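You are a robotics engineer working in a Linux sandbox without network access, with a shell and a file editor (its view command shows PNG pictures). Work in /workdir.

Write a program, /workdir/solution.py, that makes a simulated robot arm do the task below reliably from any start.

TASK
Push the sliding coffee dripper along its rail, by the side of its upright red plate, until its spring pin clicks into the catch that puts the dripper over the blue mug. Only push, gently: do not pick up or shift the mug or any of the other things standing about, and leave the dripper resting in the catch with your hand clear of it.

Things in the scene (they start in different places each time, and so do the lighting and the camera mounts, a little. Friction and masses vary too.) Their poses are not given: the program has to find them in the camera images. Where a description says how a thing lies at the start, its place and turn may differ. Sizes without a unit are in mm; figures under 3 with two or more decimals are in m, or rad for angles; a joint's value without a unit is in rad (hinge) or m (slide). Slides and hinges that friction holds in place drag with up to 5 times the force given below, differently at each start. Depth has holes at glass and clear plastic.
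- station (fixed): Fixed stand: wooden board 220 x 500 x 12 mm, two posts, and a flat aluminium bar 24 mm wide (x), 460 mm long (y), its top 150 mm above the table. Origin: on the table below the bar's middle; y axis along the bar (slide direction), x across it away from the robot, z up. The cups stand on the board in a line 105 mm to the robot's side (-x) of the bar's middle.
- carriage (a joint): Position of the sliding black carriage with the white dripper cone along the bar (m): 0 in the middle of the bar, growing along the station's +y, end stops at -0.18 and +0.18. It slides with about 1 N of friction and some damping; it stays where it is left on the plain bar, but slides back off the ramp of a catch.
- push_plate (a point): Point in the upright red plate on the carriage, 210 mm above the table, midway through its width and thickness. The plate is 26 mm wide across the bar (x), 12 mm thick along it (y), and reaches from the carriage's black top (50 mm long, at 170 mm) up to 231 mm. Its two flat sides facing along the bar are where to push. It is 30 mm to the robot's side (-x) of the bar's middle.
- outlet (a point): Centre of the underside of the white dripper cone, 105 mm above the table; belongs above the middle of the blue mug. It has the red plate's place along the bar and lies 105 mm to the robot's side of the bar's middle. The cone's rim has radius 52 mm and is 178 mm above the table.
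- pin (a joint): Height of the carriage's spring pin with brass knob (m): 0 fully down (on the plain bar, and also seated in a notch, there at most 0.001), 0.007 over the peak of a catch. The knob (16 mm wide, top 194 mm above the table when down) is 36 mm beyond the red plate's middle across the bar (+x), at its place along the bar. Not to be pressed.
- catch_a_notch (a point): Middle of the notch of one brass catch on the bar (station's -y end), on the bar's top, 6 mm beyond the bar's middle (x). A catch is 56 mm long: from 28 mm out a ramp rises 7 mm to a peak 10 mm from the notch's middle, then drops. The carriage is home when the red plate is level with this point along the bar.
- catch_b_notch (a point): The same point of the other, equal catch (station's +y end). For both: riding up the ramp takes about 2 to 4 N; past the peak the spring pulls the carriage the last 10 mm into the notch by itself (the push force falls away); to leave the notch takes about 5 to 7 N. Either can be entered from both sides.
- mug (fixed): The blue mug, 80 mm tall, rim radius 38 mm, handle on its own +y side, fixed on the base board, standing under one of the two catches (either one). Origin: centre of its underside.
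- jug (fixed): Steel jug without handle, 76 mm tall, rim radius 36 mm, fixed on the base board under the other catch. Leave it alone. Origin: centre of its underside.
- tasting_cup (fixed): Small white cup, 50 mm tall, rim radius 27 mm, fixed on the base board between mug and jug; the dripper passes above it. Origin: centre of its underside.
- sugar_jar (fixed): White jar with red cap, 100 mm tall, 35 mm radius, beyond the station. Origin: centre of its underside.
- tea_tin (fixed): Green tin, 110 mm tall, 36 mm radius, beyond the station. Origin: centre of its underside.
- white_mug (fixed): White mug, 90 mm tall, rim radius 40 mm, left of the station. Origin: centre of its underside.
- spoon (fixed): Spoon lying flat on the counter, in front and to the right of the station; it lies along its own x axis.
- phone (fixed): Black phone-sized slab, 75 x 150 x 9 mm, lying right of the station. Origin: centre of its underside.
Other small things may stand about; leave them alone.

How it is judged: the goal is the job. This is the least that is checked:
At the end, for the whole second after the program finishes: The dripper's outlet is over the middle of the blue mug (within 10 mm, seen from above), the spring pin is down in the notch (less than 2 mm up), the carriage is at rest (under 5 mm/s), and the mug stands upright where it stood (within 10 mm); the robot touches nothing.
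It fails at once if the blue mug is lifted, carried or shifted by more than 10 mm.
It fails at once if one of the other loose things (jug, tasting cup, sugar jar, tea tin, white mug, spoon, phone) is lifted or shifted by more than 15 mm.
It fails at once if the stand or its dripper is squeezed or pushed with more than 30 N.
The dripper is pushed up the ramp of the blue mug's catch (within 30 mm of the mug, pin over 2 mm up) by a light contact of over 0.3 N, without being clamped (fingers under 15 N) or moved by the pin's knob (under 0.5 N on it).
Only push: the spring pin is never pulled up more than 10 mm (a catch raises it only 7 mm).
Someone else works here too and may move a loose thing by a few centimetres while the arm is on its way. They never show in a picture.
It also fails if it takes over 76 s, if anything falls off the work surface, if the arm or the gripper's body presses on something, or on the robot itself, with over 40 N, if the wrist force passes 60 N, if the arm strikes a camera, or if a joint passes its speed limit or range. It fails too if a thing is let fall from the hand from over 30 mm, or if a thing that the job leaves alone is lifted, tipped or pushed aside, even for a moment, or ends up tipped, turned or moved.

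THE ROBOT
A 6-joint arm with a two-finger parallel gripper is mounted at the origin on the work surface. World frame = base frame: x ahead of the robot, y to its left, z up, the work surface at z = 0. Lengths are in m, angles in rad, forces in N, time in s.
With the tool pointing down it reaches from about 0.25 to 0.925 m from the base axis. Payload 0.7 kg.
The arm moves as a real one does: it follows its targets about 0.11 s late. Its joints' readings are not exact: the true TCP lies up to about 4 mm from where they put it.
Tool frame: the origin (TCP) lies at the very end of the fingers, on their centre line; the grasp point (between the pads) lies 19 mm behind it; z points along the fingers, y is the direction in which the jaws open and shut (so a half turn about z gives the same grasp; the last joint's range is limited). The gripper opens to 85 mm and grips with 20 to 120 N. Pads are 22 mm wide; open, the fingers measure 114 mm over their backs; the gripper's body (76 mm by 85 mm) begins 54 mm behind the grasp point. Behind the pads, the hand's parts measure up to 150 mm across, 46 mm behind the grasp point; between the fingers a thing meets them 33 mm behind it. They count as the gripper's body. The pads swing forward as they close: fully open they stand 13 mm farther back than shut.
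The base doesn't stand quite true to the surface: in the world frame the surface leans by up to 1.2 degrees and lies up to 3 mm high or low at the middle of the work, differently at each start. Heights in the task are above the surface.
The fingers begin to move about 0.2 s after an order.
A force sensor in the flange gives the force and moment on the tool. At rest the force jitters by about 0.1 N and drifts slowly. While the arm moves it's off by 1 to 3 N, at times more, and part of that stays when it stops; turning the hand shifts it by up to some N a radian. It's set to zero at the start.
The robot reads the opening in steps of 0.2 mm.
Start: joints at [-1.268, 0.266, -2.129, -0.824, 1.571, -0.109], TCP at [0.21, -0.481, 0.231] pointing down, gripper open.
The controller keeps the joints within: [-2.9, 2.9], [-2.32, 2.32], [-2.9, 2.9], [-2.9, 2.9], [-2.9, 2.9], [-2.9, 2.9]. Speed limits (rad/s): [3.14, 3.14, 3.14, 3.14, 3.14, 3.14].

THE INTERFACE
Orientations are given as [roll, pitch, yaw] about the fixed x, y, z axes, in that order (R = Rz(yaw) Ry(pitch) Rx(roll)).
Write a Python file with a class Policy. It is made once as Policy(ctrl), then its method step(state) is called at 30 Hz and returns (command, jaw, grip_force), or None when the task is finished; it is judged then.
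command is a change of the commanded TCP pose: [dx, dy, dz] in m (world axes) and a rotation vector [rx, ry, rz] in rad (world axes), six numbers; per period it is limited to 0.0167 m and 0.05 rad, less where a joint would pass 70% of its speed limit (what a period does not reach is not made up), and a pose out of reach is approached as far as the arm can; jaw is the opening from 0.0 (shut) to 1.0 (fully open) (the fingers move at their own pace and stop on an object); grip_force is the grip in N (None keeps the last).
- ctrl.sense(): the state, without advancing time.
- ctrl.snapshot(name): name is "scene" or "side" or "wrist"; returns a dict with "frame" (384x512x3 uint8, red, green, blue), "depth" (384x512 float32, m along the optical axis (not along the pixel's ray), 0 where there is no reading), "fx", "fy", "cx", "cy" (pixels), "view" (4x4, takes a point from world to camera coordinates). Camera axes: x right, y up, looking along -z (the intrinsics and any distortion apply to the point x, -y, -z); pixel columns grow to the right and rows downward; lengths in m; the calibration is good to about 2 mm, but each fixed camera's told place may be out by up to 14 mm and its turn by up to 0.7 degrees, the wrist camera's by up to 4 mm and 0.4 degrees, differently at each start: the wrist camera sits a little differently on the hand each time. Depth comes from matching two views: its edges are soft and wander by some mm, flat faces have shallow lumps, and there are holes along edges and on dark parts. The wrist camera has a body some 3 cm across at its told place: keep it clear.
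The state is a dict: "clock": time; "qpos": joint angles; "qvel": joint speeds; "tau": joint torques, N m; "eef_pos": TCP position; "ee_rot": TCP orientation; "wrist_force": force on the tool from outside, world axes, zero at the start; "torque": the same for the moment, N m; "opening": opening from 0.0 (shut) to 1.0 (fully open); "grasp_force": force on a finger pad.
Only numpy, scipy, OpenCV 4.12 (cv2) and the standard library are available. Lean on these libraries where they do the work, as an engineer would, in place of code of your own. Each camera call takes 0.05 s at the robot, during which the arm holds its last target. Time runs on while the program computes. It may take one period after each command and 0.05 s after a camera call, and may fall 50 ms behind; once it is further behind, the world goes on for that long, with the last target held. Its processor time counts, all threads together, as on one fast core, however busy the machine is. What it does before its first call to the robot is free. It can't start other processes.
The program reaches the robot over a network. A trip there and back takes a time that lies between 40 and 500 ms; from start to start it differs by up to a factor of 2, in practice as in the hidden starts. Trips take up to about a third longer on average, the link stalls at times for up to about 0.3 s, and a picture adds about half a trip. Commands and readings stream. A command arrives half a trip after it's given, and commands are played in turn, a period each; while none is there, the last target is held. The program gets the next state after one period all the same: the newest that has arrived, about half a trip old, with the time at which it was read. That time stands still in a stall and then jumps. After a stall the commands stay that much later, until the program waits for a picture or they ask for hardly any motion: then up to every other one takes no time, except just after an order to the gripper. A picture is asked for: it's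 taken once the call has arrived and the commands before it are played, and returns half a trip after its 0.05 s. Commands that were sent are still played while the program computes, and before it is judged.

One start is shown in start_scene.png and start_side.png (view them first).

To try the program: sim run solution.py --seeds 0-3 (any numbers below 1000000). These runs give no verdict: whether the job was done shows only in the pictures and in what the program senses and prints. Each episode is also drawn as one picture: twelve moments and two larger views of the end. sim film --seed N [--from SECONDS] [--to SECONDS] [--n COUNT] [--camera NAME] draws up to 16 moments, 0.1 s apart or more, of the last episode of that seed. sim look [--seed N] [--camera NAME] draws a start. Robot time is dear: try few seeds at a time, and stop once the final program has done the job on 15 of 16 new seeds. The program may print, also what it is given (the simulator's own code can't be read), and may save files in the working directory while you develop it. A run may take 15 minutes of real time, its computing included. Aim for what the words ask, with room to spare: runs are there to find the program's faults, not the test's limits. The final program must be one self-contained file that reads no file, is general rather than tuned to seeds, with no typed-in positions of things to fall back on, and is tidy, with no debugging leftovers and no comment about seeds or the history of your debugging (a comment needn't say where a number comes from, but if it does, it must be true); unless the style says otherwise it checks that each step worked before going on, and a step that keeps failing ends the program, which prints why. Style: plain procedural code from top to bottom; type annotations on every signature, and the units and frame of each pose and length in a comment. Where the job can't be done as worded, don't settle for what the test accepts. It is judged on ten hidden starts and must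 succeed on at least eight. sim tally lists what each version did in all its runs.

View /workdir/start_scene.png

View /workdir/start_side.png

```bash
cd /workdir; ls -la; sim --help; nproc; python3 -c "import matplotlib; print('mpl')"
```

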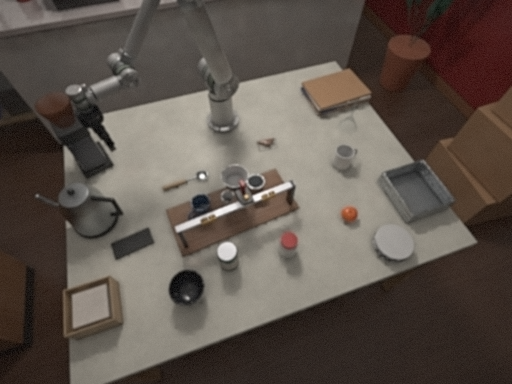

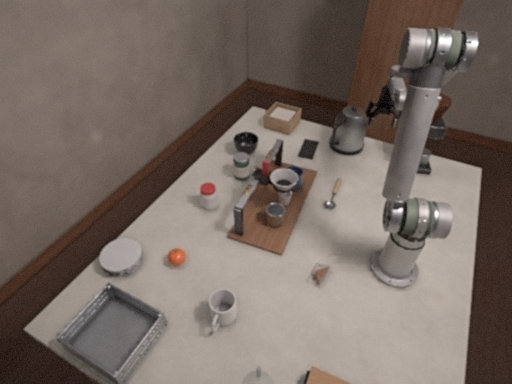

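```text
total 544
drwxr-xr-x  3 agent agent   4096 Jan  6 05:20 .
drwxr-xr-x 23 root  root    4096 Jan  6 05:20 ..
drwxr-xr-x  2 agent agent   4096 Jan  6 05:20 pics
-rw-r--r--  1 agent agent 275331 Jan  1  1970 start_scene.png
-rw-r--r--  1 agent agent 265611 Jan  1  1970 start_side.png
usage: sim [-h] {run,look,film,tally} ...

positional arguments:
  {run,look,film,tally}

options:
  -h, --help            show this help message and exit
4
Traceback (most recent call last):
  File "<string>", line 1, in <module>
    import matplotlib; print('mpl')
    ^^^^^^^^^^^^^^^^^
ModuleNotFoundError: No module named 'matplotlib'
```

```bash
cd /workdir; for c in run look film tally; do sim $c --help; done; sim look --seed 1; sim look --seed 2 --camera wrist; sim look --seed 3 --camera side; ls pics
```

```text
usage: sim run [-h] [--seeds SEEDS] [--film] program

positional arguments:
  program

options:
  -h, --help     show this help message and exit
  --seeds SEEDS
  --film
usage: sim look [-h] [--seed SEED] [--camera CAMERA]

options:
  -h, --help       show this help message and exit
  --seed SEED
  --camera CAMERA
usage: sim film [-h] [--seed SEED] [--from START] [--to STOP] [--n N]
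                [--camera CAMERA]

options:
  -h, --help       show this help message and exit
  --seed SEED
  --from START
  --to STOP
  --n N
  --camera CAMERA
usage: sim tally [-h] [program]

positional arguments:
  program

options:
  -h, --help  show this help message and exit
picture: /workdir/pics/look_1.png
picture: /workdir/pics/look_2.png
picture: /workdir/pics/look_3.png
look_1.png
look_2.png
look_3.png
```

View /workdir/pics/look_1.png

View /workdir/pics/look_2.png

View /workdir/pics/look_3.png

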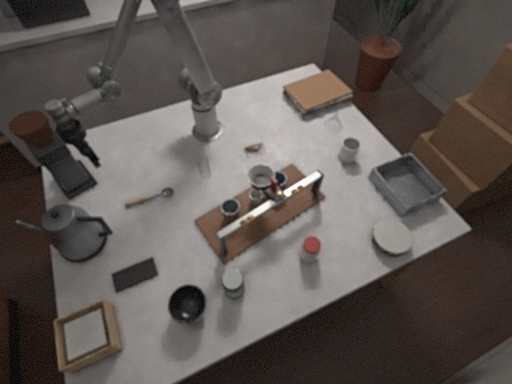

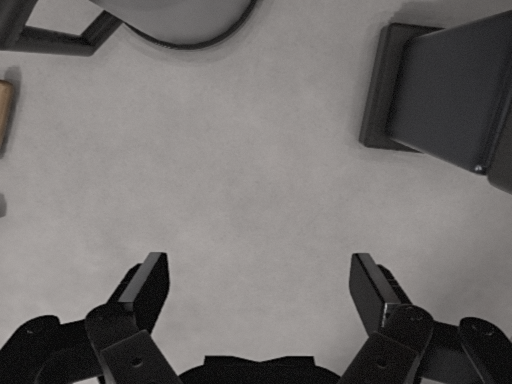

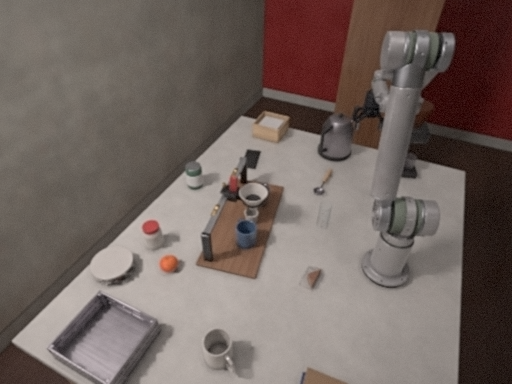

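```bash
cd /workdir; mkdir -p data; cat > probe0.py <<'E'
import numpy as np, pickle, time
class Policy:
    def __init__(s, ctrl):
        s.c=ctrl
    def step(s, st):
        d={n:s.c.snapshot(n) for n in ("scene","side","wrist")}
        d['st']=st
        print(st)
        for n in ("scene","side","wrist"):
            print(n,{k:v for k,v in d[n].items() if k not in('frame','depth')}); print(np.linalg.inv(d[n]['view']).round(3))
        pickle.dump(d,open('data/p0.pkl','wb'))
        return None
E
sim run probe0.py --seeds 1; ls data
```

```text
seed 1: ran (3.58 s)
  peaks (forces smoothed over 0.04 s; joint_speed as a share of its limit): {'wrist_N': 0.02, 'joint_speed': 0.0}
  printed:
    {'clock': 0.0, 'qpos': array([-1.26810834,  0.26620604, -2.12906581, -0.82314006,  1.5707933 ,
           -0.10909772]), 'qvel': array([-0.00072429,  0.00082904, -0.00304647,  0.00027564,  0.00374333,
            0.00278822]), 'tau': array([  0.29785901, -21.41538687,   9.17600993,  -2.54037669,
             0.04853596,   0.03231855]), 'eef_pos': array([ 0.21003039, -0.48080848,  0.23079203]), 'ee_rot': array([-3.14145025e+00,  1.32785286e-03, -1.15901052e+00]), 'wrist_force': array([0., 0., 0.]), 'torque': array([0.006143  , 0.0040951 , 0.00231475]), 'grasp_force': 0.0, 'opening': 1.0004683840749415}
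    scene {'fx': 307.89203644644994, 'fy': 307.89203644644994, 'cx': 257.2510263778845, 'cy': 193.883149578007, 'view': array([[ 4.25262964e-01,  9.05069830e-01,  1.17828744e-04,
            -2.42002125e-01],
           [-7.45783303e-01,  3.50345622e-01,  5.66626164e-01,
             3.17052895e-01],
           [ 5.12794965e-01, -2.41052997e-01,  8.23974985e-01,
            -1.50700823e+00],
           [ 0.00000000e+00,  0.00000000e+00,  0.00000000e+00,
             1.00000000e+00]])}
    [[ 0.425 -0.746  0.513  1.112]
     [ 0.905  0.35  -0.241 -0.255]
     [ 0.     0.567  0.824  1.062]
     [ 0.     0.     0.     1.   ]]
    side {'fx': 347.81584626491497, 'fy': 347.81584626491497, 'cx': 251.83371868716856, 'cy': 191.68949156638976, 'view': array([[-0.91028059, -0.41397889,  0.00327473,  0.48827693],
           [ 0.28623471, -0.62363514,  0.72742622, -0.24848254],
           [-0.29909686,  0.66309931,  0.68617809, -1.24309245],
           [ 0.        ,  0.        ,  0.        ,  1.        ]])}
    [[-0.91   0.286 -0.299  0.144]
     [-0.414 -0.624  0.663  0.871]
     [ 0.003  0.727  0.686  1.032]
     [ 0.     0.     0.     1.   ]]
    wrist {'fx': 316.5359174088959, 'fy': 316.5359174088959, 'cx': 258.0836858958025, 'cy': 186.41157410366483, 'view': array([[-9.16604681e-01, -3.99793400e-01,  1.04660376e-03,
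             5.97980406e-04],
           [ 3.78991206e-01, -8.69739084e-01, -3.16100603e-01,
            -4.56925559e-01],
           [ 1.27285207e-01, -2.89342639e-01,  9.48725099e-01,
            -5.46389636e-01],
           [ 0.00000000e+00,  0.00000000e+00,  0.00000000e+00,
             1.00000000e+00]])}
    [[-0.917  0.379  0.127  0.243]
     [-0.4   -0.87  -0.289 -0.555]
     [ 0.001 -0.316  0.949  0.374]
     [ 0.     0.     0.     1.   ]]
1 run
p0.pkl
```

```bash
cd /workdir; cat > probe1.py <<'E'
import numpy as np, pickle, time
from scipy.spatial.transform import Rotation as Ro
class Policy:
    def __init__(s, ctrl):
        s.c=ctrl; s.g=None
    def step(s, st):
        s.st=st
        if s.g is None:
            s.p=np.array(st['eef_pos']); s.R=Ro.from_euler('xyz',st['ee_rot']); s.g=s.run()
        return next(s.g,None)
    def move(s,p,yaw,T,jaw):
        R=Ro.from_euler('xyz',[np.pi,0,yaw]); dp=np.array(p)-s.p; dr=(R*s.R.inv()).as_rotvec()
        n=int(T*30); u=np.linspace(0,1,n+1); w=np.diff(10*u**3-15*u**4+6*u**5)
        for k in w: yield (np.r_[dp*k,dr*k],jaw,20)
        s.p=np.array(p,float); s.R=R
        for k in range(20): yield (np.zeros(6),jaw,20)
    def run(s):
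        d={n:s.c.snapshot(n) for n in ("scene","side")}
        yield from s.move([s.p[0],s.p[1],0.42],s.st['ee_rot'][2],1.5,1)
        for i,(p,yaw,jaw) in enumerate([([.48,0,.42],0,1),([.48,0,.30],0,1),([.40,0,.32],0,0.03),([.5,0,.32],np.pi/2,0.03)]):
            yield from s.move(p,yaw,3 if i in(0,3) else 1.5,jaw)
            d['w%d'%i]=s.c.snapshot('wrist'); d['w%d'%i]['st']=s.st
            print(s.st['clock'],s.st['eef_pos'],s.st['qpos'],s.st['wrist_force'],s.st['opening'],s.st['grasp_force'])
        pickle.dump(d,open('data/p1_%d.pkl'%int(abs(d['scene']['view'][0,3])*1e5),'wb'))
E
sim run probe1.py --seeds 1-3; ls data
cat > viz.py <<'E'
import pickle,sys,cv2,numpy as np
def cloud(s):
    z=s['depth'];v,u=np.indices(z.shape)
    p=np.dstack([(u-s['cx'])/s['fx']*z,-(v-s['cy'])/s['fy']*z,-z]);T=np.linalg.inv(s['view'])
    return p@T[:3,:3].T+T[:3,3]
if __name__=='__main__':
    d=pickle.load(open(sys.argv[1],'rb'));t=[]
    for k,s in d.items():
        h=cv2.applyColorMap(np.clip((cloud(s)[...,2]+.02)/.27*255,0,255).astype(np.uint8),cv2.COLORMAP_TURBO);h[s['depth']==0]=0
        t.append(np.hstack([s['frame'][...,::-1],h]))
    if len(t)%2:t.append(t[0]*0)
    cv2.imwrite('pics/v.png',np.vstack([np.hstack(t[i:i+2]) for i in range(0,len(t),2)]))
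E
python3 viz.py $(ls data/p1_*|head -1)
```

View /workdir/pics/v.png

```text
seed 1: ran (19.5 s)
  peaks (forces smoothed over 0.04 s; joint_speed as a share of its limit): {'wrist_N': 0.81, 'joint_speed': 0.3}
  printed:
    7.125 [ 4.79833835e-01 -4.72413670e-04  4.20423907e-01] [-0.12039506 -0.05583645 -1.85753842 -0.23192965  1.57080175 -0.11913649] [1.38261408 3.57645137 0.35734157] 1.0004683840749415 0.0
    10.0417 [ 4.80237773e-01 -3.13325785e-04  3.00786240e-01] [-0.11995932  0.06156724 -2.12407515 -0.6167477   1.57079565 -0.12010129] [1.33275906 3.5468624  0.13472281] 1.0004683840749415 0.0
    12.9 [ 4.00167116e-01 -3.17000449e-04  3.20479438e-01] [-0.14412088 -0.1475742  -2.25033788 -0.53326531  1.57079298 -0.14410922] [ 1.98911478  4.13666122 -0.02600609] 0.03091334894613583 0.0
    17.2333 [ 4.99948480e-01 -4.83251615e-04  3.20469609e-01] [-0.11608279  0.07644538 -2.03799789 -0.54361041  1.572025   -1.68635806] [-3.0720282   6.52963699  0.2607246 ] 0.03091334894613583 0.0
seed 2: ran (19.52 s)
  peaks (forces smoothed over 0.04 s; joint_speed as a share of its limit): {'wrist_N': 1.73, 'joint_speed': 0.3}
  printed:
    7.0 [ 0.47974815 -0.00049687  0.42038616] [-0.12047191 -0.0559719  -1.85773039 -0.23189449  1.57081118 -0.11919019] [-0.28631601  1.19409999  0.03464545] 1.0004683840749415 0.0
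    9.8667 [ 4.80223483e-01 -3.14709208e-04  3.00784820e-01] [-0.11997022  0.06153995 -2.12410689 -0.61674652  1.57080545 -0.12013901] [-0.12446123  1.45892493  0.46499711] 1.0004683840749415 0.0
    12.8 [ 4.00125810e-01 -3.14325785e-04  3.20426667e-01] [-0.14413614 -0.14755386 -2.25040593 -0.53318678  1.57080576 -0.1441175 ] [ 0.30242915  1.27745972 -0.09827336] 0.03091334894613583 0.0
    17.1917 [ 4.99955809e-01 -4.64836569e-04  3.20470000e-01] [-0.11606436  0.07645492 -2.03799282 -0.54362701  1.57207129 -1.68638738] [-2.36035466  1.19282444 -0.15986694] 0.03091334894613583 0.0
seed 3: ran (19.02 s)
  peaks (forces smoothed over 0.04 s; joint_speed as a share of its limit): {'wrist_N': 0.66, 'joint_speed': 0.3}
  printed:
    6.85 [ 4.79848842e-01 -4.73623194e-04  4.20444935e-01] [-0.12039276 -0.05583853 -1.85750925 -0.23196181  1.57079946 -0.11917178] [-1.7644161  -0.16724386 -0.47184055] 1.0004683840749415 0.0
    9.7333 [ 4.80184935e-01 -3.11739947e-04  3.00742035e-01] [-0.11997336  0.06152726 -2.12425784 -0.61685901  1.57080466 -0.12011972] [-1.12055691 -0.05320972  0.17540105] 1.0004683840749415 0.0
    12.6083 [ 4.00124579e-01 -3.11905939e-04  3.20416131e-01] [-0.14412785 -0.14753375 -2.25041029 -0.53318348  1.57080083 -0.14411497] [-1.04306677  0.29208498 -0.61029817] 0.03091334894613583 0.0
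    16.9 [ 0.50001386 -0.00051699  0.32052046] [-0.11612522  0.0764623  -2.03794258 -0.54381212  1.57200246 -1.68628101] [-2.12105135 -1.43196617 -0.49179477] 0.03091334894613583 0.0
seed 1 drawn, picture: /workdir/pics/film_4_1.png
seed 2 drawn, picture: /workdir/pics/film_4_2.png
seed 3 drawn, picture: /workdir/pics/film_4_3.png
3 run
p0.pkl
p1_20669.pkl
p1_20895.pkl
p1_24200.pkl
```

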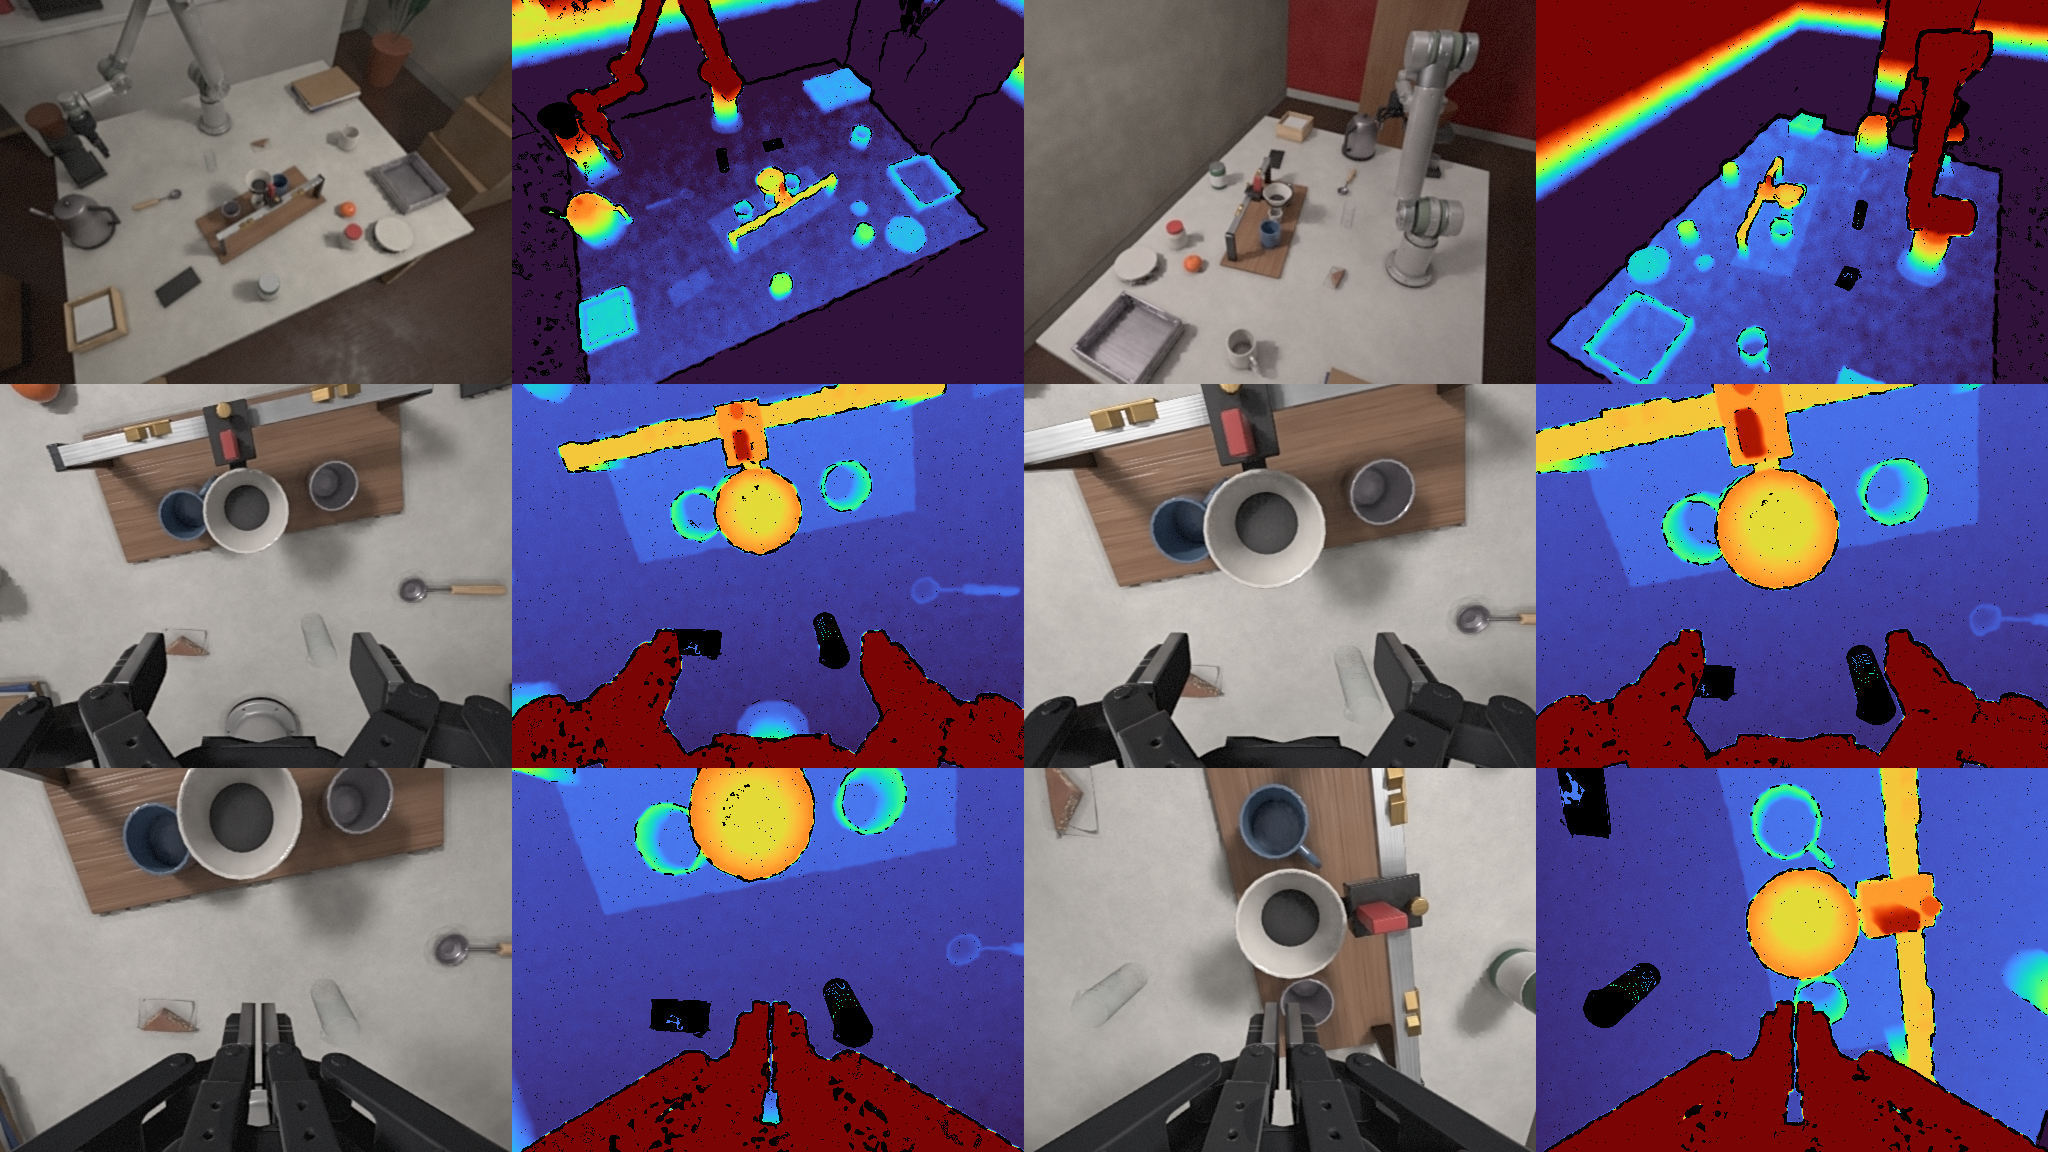

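```bash
cd /workdir; python3 - <<'E'
import pickle,glob,cv2,numpy as np
r=[]
for f in sorted(glob.glob('data/p1_*')):
    d=pickle.load(open(f,'rb'))
    r.append(np.hstack([d[k]['frame'][...,::-1] for k in('scene','w0','w1','w3')]))
    for k in ('w0','w3'):
        st=d[k]['st']
        from scipy.spatial.transform import Rotation as Ro
        T=np.eye(4);T[:3,:3]=Ro.from_euler('xyz',st['ee_rot']).as_matrix();T[:3,3]=st['eef_pos']
        print((np.linalg.inv(T)@np.linalg.inv(d[k]['view']))[:3].round(4), d[k]['fx'],d[k].keys())
cv2.imwrite('pics/v.png',np.vstack(r))
E
```

View /workdir/pics/v.png

```text
[[ 5.000e-04  9.492e-01  3.146e-01  8.150e-02]
 [ 1.000e+00 -1.000e-04 -1.300e-03 -9.000e-04]
 [-1.200e-03  3.146e-01 -9.492e-01 -1.433e-01]] 316.5359174088959 dict_keys(['frame', 'depth', 'fx', 'fy', 'cx', 'cy', 'view', 'st'])
[[ 2.000e-04  9.492e-01  3.147e-01  8.160e-02]
 [ 1.000e+00  1.000e-04 -1.100e-03 -7.000e-04]
 [-1.000e-03  3.147e-01 -9.492e-01 -1.433e-01]] 316.5359174088959 dict_keys(['frame', 'depth', 'fx', 'fy', 'cx', 'cy', 'view', 'st'])
[[ 5.000e-04  9.493e-01  3.145e-01  8.160e-02]
 [ 1.000e+00 -1.000e-04 -1.300e-03 -9.000e-04]
 [-1.200e-03  3.145e-01 -9.493e-01 -1.434e-01]] 316.5359174088959 dict_keys(['frame', 'depth', 'fx', 'fy', 'cx', 'cy', 'view', 'st'])
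[[ 1.000e-04  9.492e-01  3.148e-01  8.150e-02]
 [ 1.000e+00  3.000e-04 -1.200e-03 -6.000e-04]
 [-1.200e-03  3.148e-01 -9.492e-01 -1.433e-01]] 316.5359174088959 dict_keys(['frame', 'depth', 'fx', 'fy', 'cx', 'cy', 'view', 'st'])
[[ 5.000e-04  9.492e-01  3.146e-01  8.150e-02]
 [ 1.000e+00 -1.000e-04 -1.300e-03 -9.000e-04]
 [-1.200e-03  3.146e-01 -9.492e-01 -1.434e-01]] 316.5359174088959 dict_keys(['frame', 'depth', 'fx', 'fy', 'cx', 'cy', 'view', 'st'])
[[ 1.000e-04  9.492e-01  3.146e-01  8.160e-02]
 [ 1.000e+00  2.000e-04 -1.200e-03 -6.000e-04]
 [-1.200e-03  3.146e-01 -9.492e-01 -1.433e-01]] 316.5359174088959 dict_keys(['frame', 'depth', 'fx', 'fy', 'cx', 'cy', 'view', 'st'])
```

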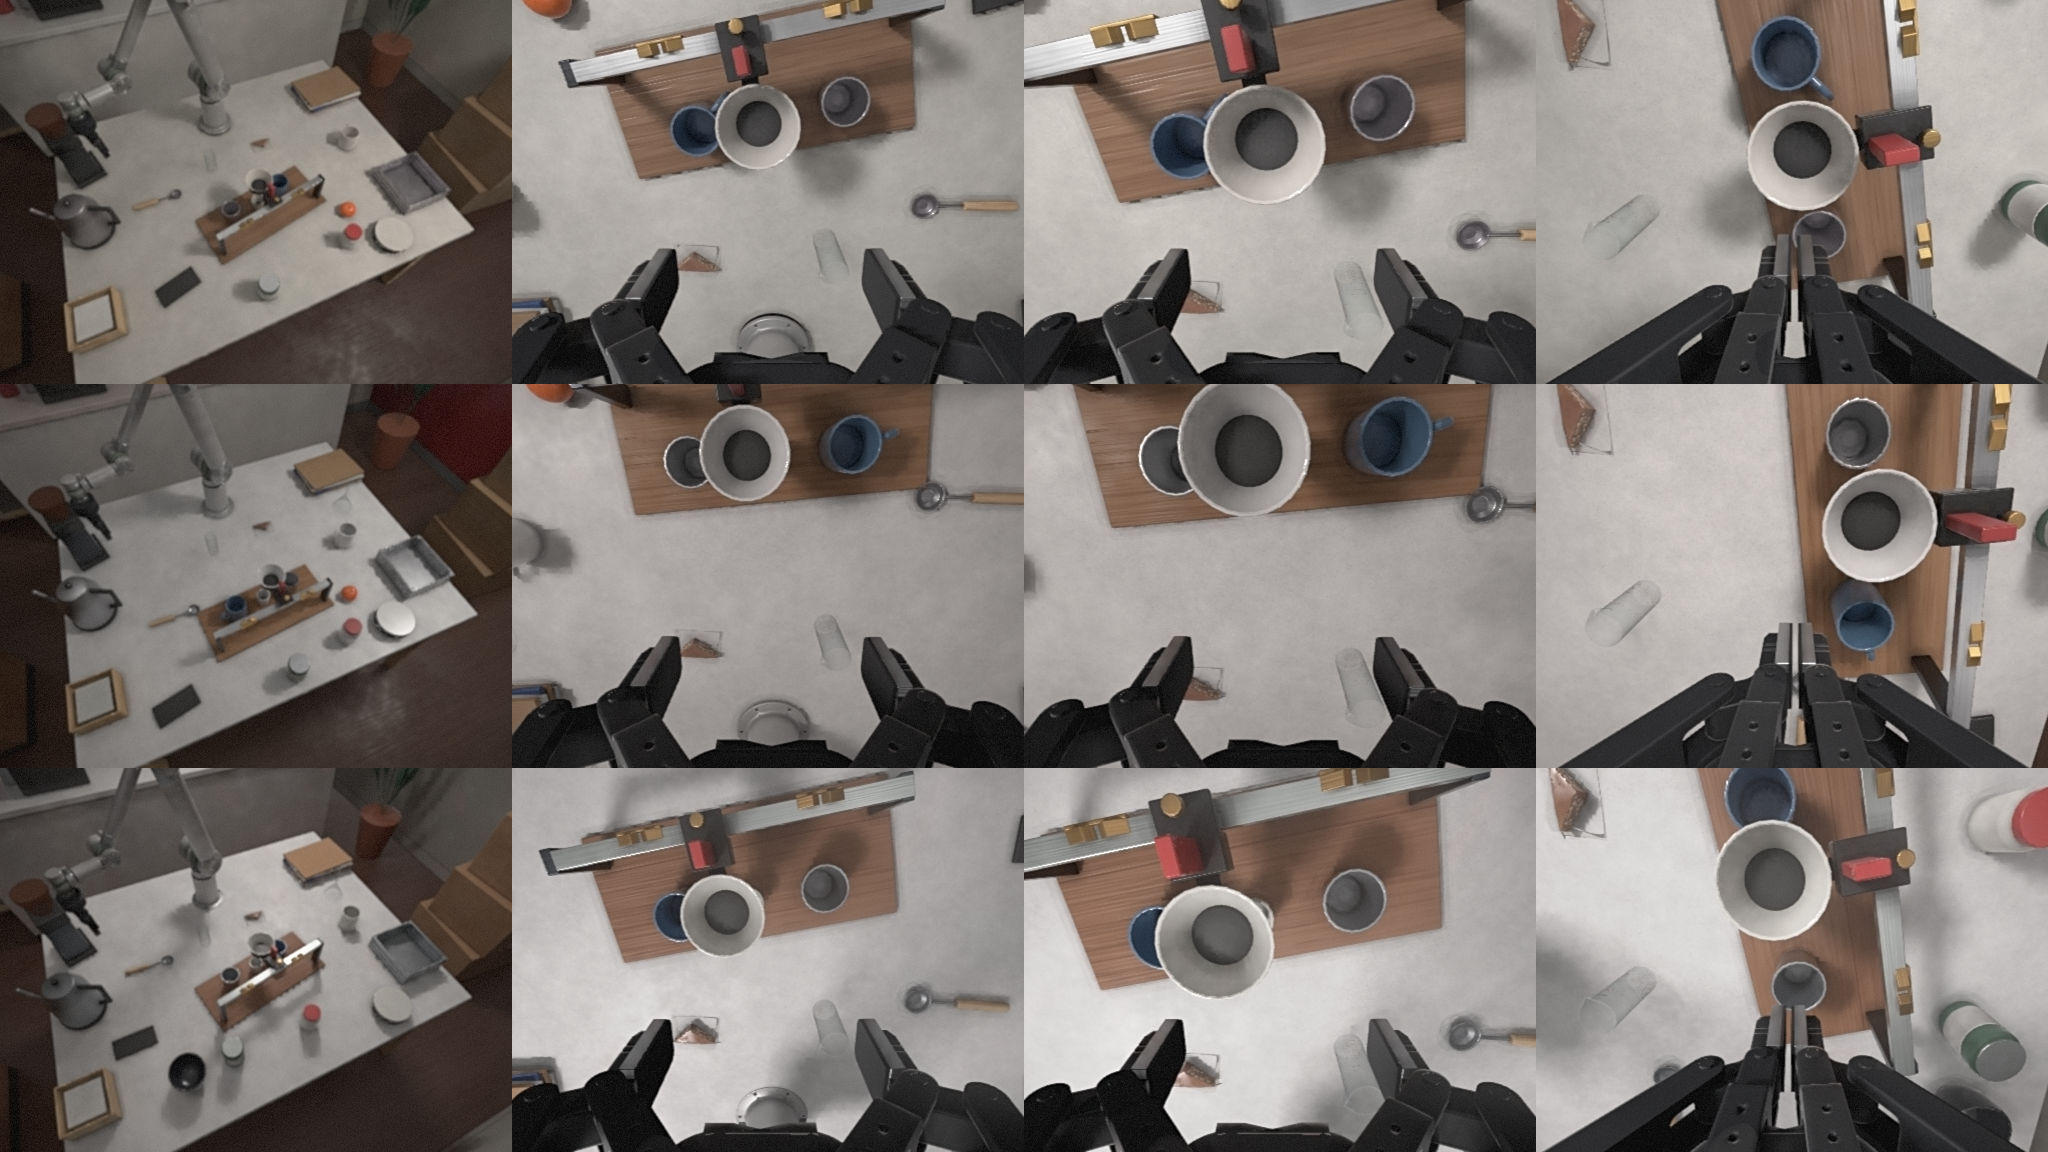

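```bash
cd /workdir; cat > an.py <<'E'
import pickle,glob,cv2,numpy as np
from viz import cloud
def plane(P):
    P=P[(abs(P[:,2])<.04)][::7]; c=np.array([0,0,np.median(P[:,2])]);A=np.c_[P[:,:2],np.ones(len(P))]
    for t in(.02,.01,.006,.004,.004):
        m=abs(A@c-P[:,2])<t; c=np.linalg.lstsq(A[m],P[m,2],rcond=None)[0]
    return c,np.std((A@c-P[:,2])[m])
out=[]
for f in sorted(glob.glob('data/p1_*')):
    d=pickle.load(open(f,'rb'));print(f)
    for k,s in d.items():
        P=cloud(s);ok=s['depth']>0;c,sd=plane(P[ok]);h=P[...,2]-P[...,:2]@c[:2]-c[2]
        hsv=cv2.cvtColor(s['frame'],cv2.COLOR_RGB2HSV);H,S,V=hsv.transpose(2,0,1)
        near=ok&(np.hypot(P[...,0]-.5,P[...,1])<.3)
        red=near&((H<7)|(H>170))&(S>100)&(h>.175)&(h<.25)
        br=near&(H>12)&(H<30)&(S>90)&(h>.18)&(h<.21)
        cat=near&(H>12)&(H<30)&(S>90)&(h>.14)&(h<.165)
        bl=near&(H>95)&(H<125)&(S>80)&(h>.01)&(h<.1)
        bar=near&(h>.14)&(h<.16)
        q=lambda m:(m.sum(),np.median(P[m],0)[:2].round(4),np.percentile(h[m],[50,90]).round(4),np.median(hsv[m],0)) if m.any() else None
        print(' ',k,c.round(4),round(sd,4));
        for n,m in(('red',red),('knob',br),('catch',cat),('blue',bl),('bar',bar)):print('     ',n,q(m))
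        if k=='scene':print('tall', np.percentile(h[ok&(np.hypot(P[...,0]-.1,P[...,1]+.58)<.1)],[90,99]))
d=pickle.load(open('data/p1_20669.pkl','rb'))
a=d['w1']['frame'][:96,40:296];b=d['w3']['frame'][60:280,300:440]
cv2.imwrite('pics/v.png',np.hstack([cv2.resize(a,(1024,384),interpolation=cv2.INTER_CUBIC).repeat(1,0)[...,::-1],cv2.resize(b,(244,384))[...,::-1]]))
E
python3 an.py
```

View /workdir/pics/v.png

```text
data/p1_20669.pkl
  scene [ 0.021   0.0019 -0.0194] 0.002
      red (np.int64(60), array([0.5846, 0.0244]), array([0.1993, 0.2248]), array([  2., 124.,  83.]))
      knob None
      catch (np.int64(54), array([ 0.6221, -0.0427]), array([0.1493, 0.1534]), array([ 17. , 103.5, 108. ]))
      blue (np.int64(88), array([0.4664, 0.1302]), array([0.0445, 0.0674]), array([107. , 111.5,  39. ]))
      bar (np.int64(879), array([0.5906, 0.0075]), array([0.1491, 0.1557]), array([ 17.,  25., 122.]))
tall [0.23552554 0.24880976]
  side [ 0.0226 -0.0043 -0.0058] 0.0021
      red (np.int64(77), array([0.5815, 0.029 ]), array([0.1932, 0.2218]), array([  1., 134., 133.]))
      knob None
      catch None
      blue (np.int64(144), array([0.5077, 0.0821]), array([0.0574, 0.0739]), array([108. , 115. ,  57.5]))
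      bar (np.int64(676), array([0.5711, 0.0429]), array([0.149 , 0.1562]), array([ 10.,  27., 127.]))
  w0 [ 0.0243  0.0045 -0.011 ] 0.0011
      red (np.int64(377), array([0.5805, 0.0278]), array([0.2303, 0.232 ]), array([  0., 125., 153.]))
      knob (np.int64(127), array([0.6162, 0.0352]), array([0.194 , 0.1953]), array([ 18., 108., 161.]))
      catch (np.int64(938), array([ 0.6325, -0.0631]), array([0.1535, 0.1564]), array([ 18., 112., 134.]))
      blue (np.int64(1118), array([0.4785, 0.1324]), array([0.036 , 0.0799]), array([108., 108.,  51.]))
      bar (np.int64(10170), array([0.5905, 0.0167]), array([0.15  , 0.1541]), array([ 16.,   7., 141.]))
  w1 [ 0.0261  0.0045 -0.0115] 0.001
      red (np.int64(1025), array([0.5803, 0.0273]), array([0.2303, 0.2316]), array([  0., 128., 174.]))
      knob (np.int64(164), array([0.6123, 0.035 ]), array([0.1934, 0.1948]), array([ 18. , 109. , 164.5]))
      catch (np.int64(1000), array([0.601 , 0.1304]), array([0.1531, 0.156 ]), array([ 18., 114., 150.]))
      blue (np.int64(2157), array([0.48  , 0.1335]), array([0.0445, 0.0842]), array([107., 110.,  57.]))
      bar (np.int64(14310), array([0.5783, 0.0396]), array([0.1494, 0.1544]), array([ 15.,   6., 153.]))
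  w2 [ 0.0242  0.0044 -0.0106] 0.001
      red None
      knob None
      catch None
      blue (np.int64(2272), array([0.4943, 0.1353]), array([0.0399, 0.0832]), array([108., 107.,  52.]))
      bar (np.int64(6744), array([0.5116, 0.0158]), array([0.1434, 0.1569]), array([15., 16., 67.]))
  w3 [ 0.0239  0.0011 -0.0109] 0.0009
      red (np.int64(1123), array([0.577 , 0.0317]), array([0.2243, 0.2318]), array([  0., 135., 147.]))
      knob (np.int64(224), array([0.6138, 0.0359]), array([0.1939, 0.195 ]), array([ 18., 111., 147.]))
      catch (np.int64(1146), array([0.6036, 0.1128]), array([0.1541, 0.1566]), array([ 18., 110., 131.]))
      blue (np.int64(1455), array([0.4819, 0.1312]), array([0.0381, 0.084 ]), array([107.,  99.,  60.]))
      bar (np.int64(12048), array([0.5894, 0.0118]), array([0.15  , 0.1555]), array([ 15.,   9., 138.]))
data/p1_20895.pkl
  scene [ 0.0021  0.0242 -0.0037] 0.002
      red (np.int64(50), array([0.6488, 0.0448]), array([0.2025, 0.2244]), array([  2. , 115.5,  69.5]))
      knob None
      catch (np.int64(77), array([ 0.687 , -0.0723]), array([0.1497, 0.1545]), array([ 16., 108., 117.]))
      blue (np.int64(169), array([ 0.5532, -0.0958]), array([0.0301, 0.066 ]), array([106., 113.,  42.]))
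      bar (np.int64(960), array([0.6684, 0.0298]), array([0.1486, 0.1554]), array([ 15.,  12., 119.]))
tall [0.23695601 0.24741592]
  side [ 0.0128  0.0179 -0.0096] 0.0021
      red (np.int64(55), array([0.6615, 0.0499]), array([0.1933, 0.2198]), array([  1., 132., 131.]))
      knob None
      catch None
      blue (np.int64(33), array([ 0.6076, -0.1354]), array([0.0646, 0.0719]), array([105.,  89.,  92.]))
      bar (np.int64(550), array([0.6585, 0.0491]), array([0.1477, 0.1568]), array([ 10.,  17., 137.]))
  w0 [ 0.0099  0.0061 -0.    ] 0.0011
      red (np.int64(37), array([0.6347, 0.0315]), array([0.1885, 0.1998]), array([  1., 108.,  62.]))
      knob None
      catch (np.int64(11), array([0.6292, 0.0465]), array([0.1562, 0.1617]), array([ 13., 106.,  37.]))
      blue (np.int64(1618), array([ 0.5958, -0.1362]), array([0.0263, 0.0787]), array([106.,  97.,  52.]))
      bar (np.int64(3907), array([0.5771, 0.0303]), array([0.1434, 0.1569]), array([10., 11., 76.]))
  w1 [ 0.0101  0.0061 -0.0009] 0.0009
      red None
      knob None
      catch None
      blue (np.int64(3275), array([ 0.597 , -0.1372]), array([0.0358, 0.08  ]), array([105.,  98.,  56.]))
      bar (np.int64(7491), array([0.5753, 0.0308]), array([0.143 , 0.1571]), array([10., 11., 87.]))
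  w2 [ 0.0099  0.006  -0.0002] 0.0009
      red None
      knob None
      catch None
      blue (np.int64(151), array([ 0.5729, -0.1363]), array([0.0221, 0.0665]), array([106., 102.,  41.]))
      bar (np.int64(847), array([0.5434, 0.03  ]), array([0.1476, 0.158 ]), array([10., 11., 97.]))
  w3 [ 0.014   0.0109 -0.0029] 0.001
      red (np.int64(1299), array([0.6434, 0.0366]), array([0.2202, 0.2304]), array([  0., 127., 141.]))
      knob (np.int64(183), array([0.6836, 0.0396]), array([0.1928, 0.1945]), array([ 16., 118., 149.]))
      catch (np.int64(1347), array([0.6806, 0.1105]), array([0.1526, 0.1554]), array([ 17., 110., 148.]))
      blue (np.int64(1789), array([ 0.6046, -0.1419]), array([0.048 , 0.0823]), array([105., 100.,  70.]))
      bar (np.int64(13378), array([0.6674, 0.0221]), array([0.149 , 0.1546]), array([ 10.,  11., 128.]))
data/p1_24200.pkl
  scene [-0.0157  0.004   0.002 ] 0.002
      red (np.int64(37), array([0.5657, 0.0616]), array([0.1999, 0.2165]), array([  2., 134.,  63.]))
      knob None
      catch (np.int64(27), array([ 0.6213, -0.0551]), array([0.1469, 0.1509]), array([ 16.,  99., 115.]))
      blue (np.int64(29), array([0.4469, 0.1634]), array([0.0536, 0.0634]), array([108.,  99.,  46.]))
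      bar (np.int64(873), array([0.5702, 0.0486]), array([0.1483, 0.1549]), array([ 17.,  13., 152.]))
tall [0.23886488 0.24957892]
  side [-0.0203 -0.0049  0.002 ] 0.002
      red (np.int64(72), array([0.5558, 0.0637]), array([0.2008, 0.2227]), array([  1. , 147.5, 118. ]))
      knob None
      catch (np.int64(2), array([0.5768, 0.1482]), array([0.1517, 0.152 ]), array([13.5, 94. , 88. ]))
      blue (np.int64(152), array([0.4743, 0.0956]), array([0.053 , 0.0731]), array([107. , 104. ,  76.5]))
      bar (np.int64(691), array([0.5457, 0.0588]), array([0.1482, 0.1567]), array([ 10.,  25., 100.]))
  w0 [-0.012  -0.0041  0.0074] 0.0011
      red (np.int64(463), array([0.5574, 0.0698]), array([0.2305, 0.2327]), array([  1., 125., 150.]))
      knob (np.int64(80), array([0.5918, 0.0793]), array([0.195, 0.196]), array([ 16., 102., 140.]))
      catch (np.int64(611), array([0.5831, 0.1402]), array([0.1542, 0.157 ]), array([ 16., 103., 117.]))
      blue (np.int64(446), array([0.4467, 0.1664]), array([0.0708, 0.086 ]), array([107.,  89.,  69.]))
      bar (np.int64(10226), array([0.5705, 0.05  ]), array([0.1507, 0.1543]), array([ 20.,   9., 135.]))
  w1 [-0.0118 -0.004   0.0079] 0.001
      red (np.int64(1426), array([0.5581, 0.0684]), array([0.2272, 0.2327]), array([  1., 133., 106.]))
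      knob (np.int64(270), array([0.5918, 0.0791]), array([0.195, 0.196]), array([ 16., 104., 147.]))
      catch (np.int64(1649), array([0.5855, 0.1371]), array([0.1545, 0.157 ]), array([ 16., 107., 121.]))
      blue (np.int64(1004), array([0.4617, 0.1699]), array([0.0698, 0.0885]), array([106., 106.,  71.]))
      bar (np.int64(17282), array([0.5744, 0.0483]), array([0.1506, 0.1551]), array([ 19.,   8., 137.]))
  w2 [-0.012  -0.0042  0.0082] 0.001
      red None
      knob None
      catch None
      blue (np.int64(1071), array([0.4564, 0.1699]), array([0.0688, 0.0872]), array([107.,  87.,  69.]))
      bar (np.int64(6700), array([0.4866, 0.0627]), array([0.144, 0.157]), array([15., 13., 77.]))
  w3 [-0.0111 -0.0061  0.0073] 0.001
      red (np.int64(788), array([0.5522, 0.0675]), array([0.2316, 0.233 ]), array([  0., 130., 183.]))
      knob (np.int64(177), array([0.5892, 0.0746]), array([0.1949, 0.1958]), array([ 16., 103., 157.]))
      catch (np.int64(570), array([0.5828, 0.1305]), array([0.1549, 0.1572]), array([ 16.,  99., 137.]))
      blue (np.int64(20), array([0.4845, 0.1593]), array([0.0845, 0.0879]), array([108.,  84.,  75.]))
      bar (np.int64(12132), array([0.5635, 0.0412]), array([0.1504, 0.1557]), array([ 17.,  10., 131.]))
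```

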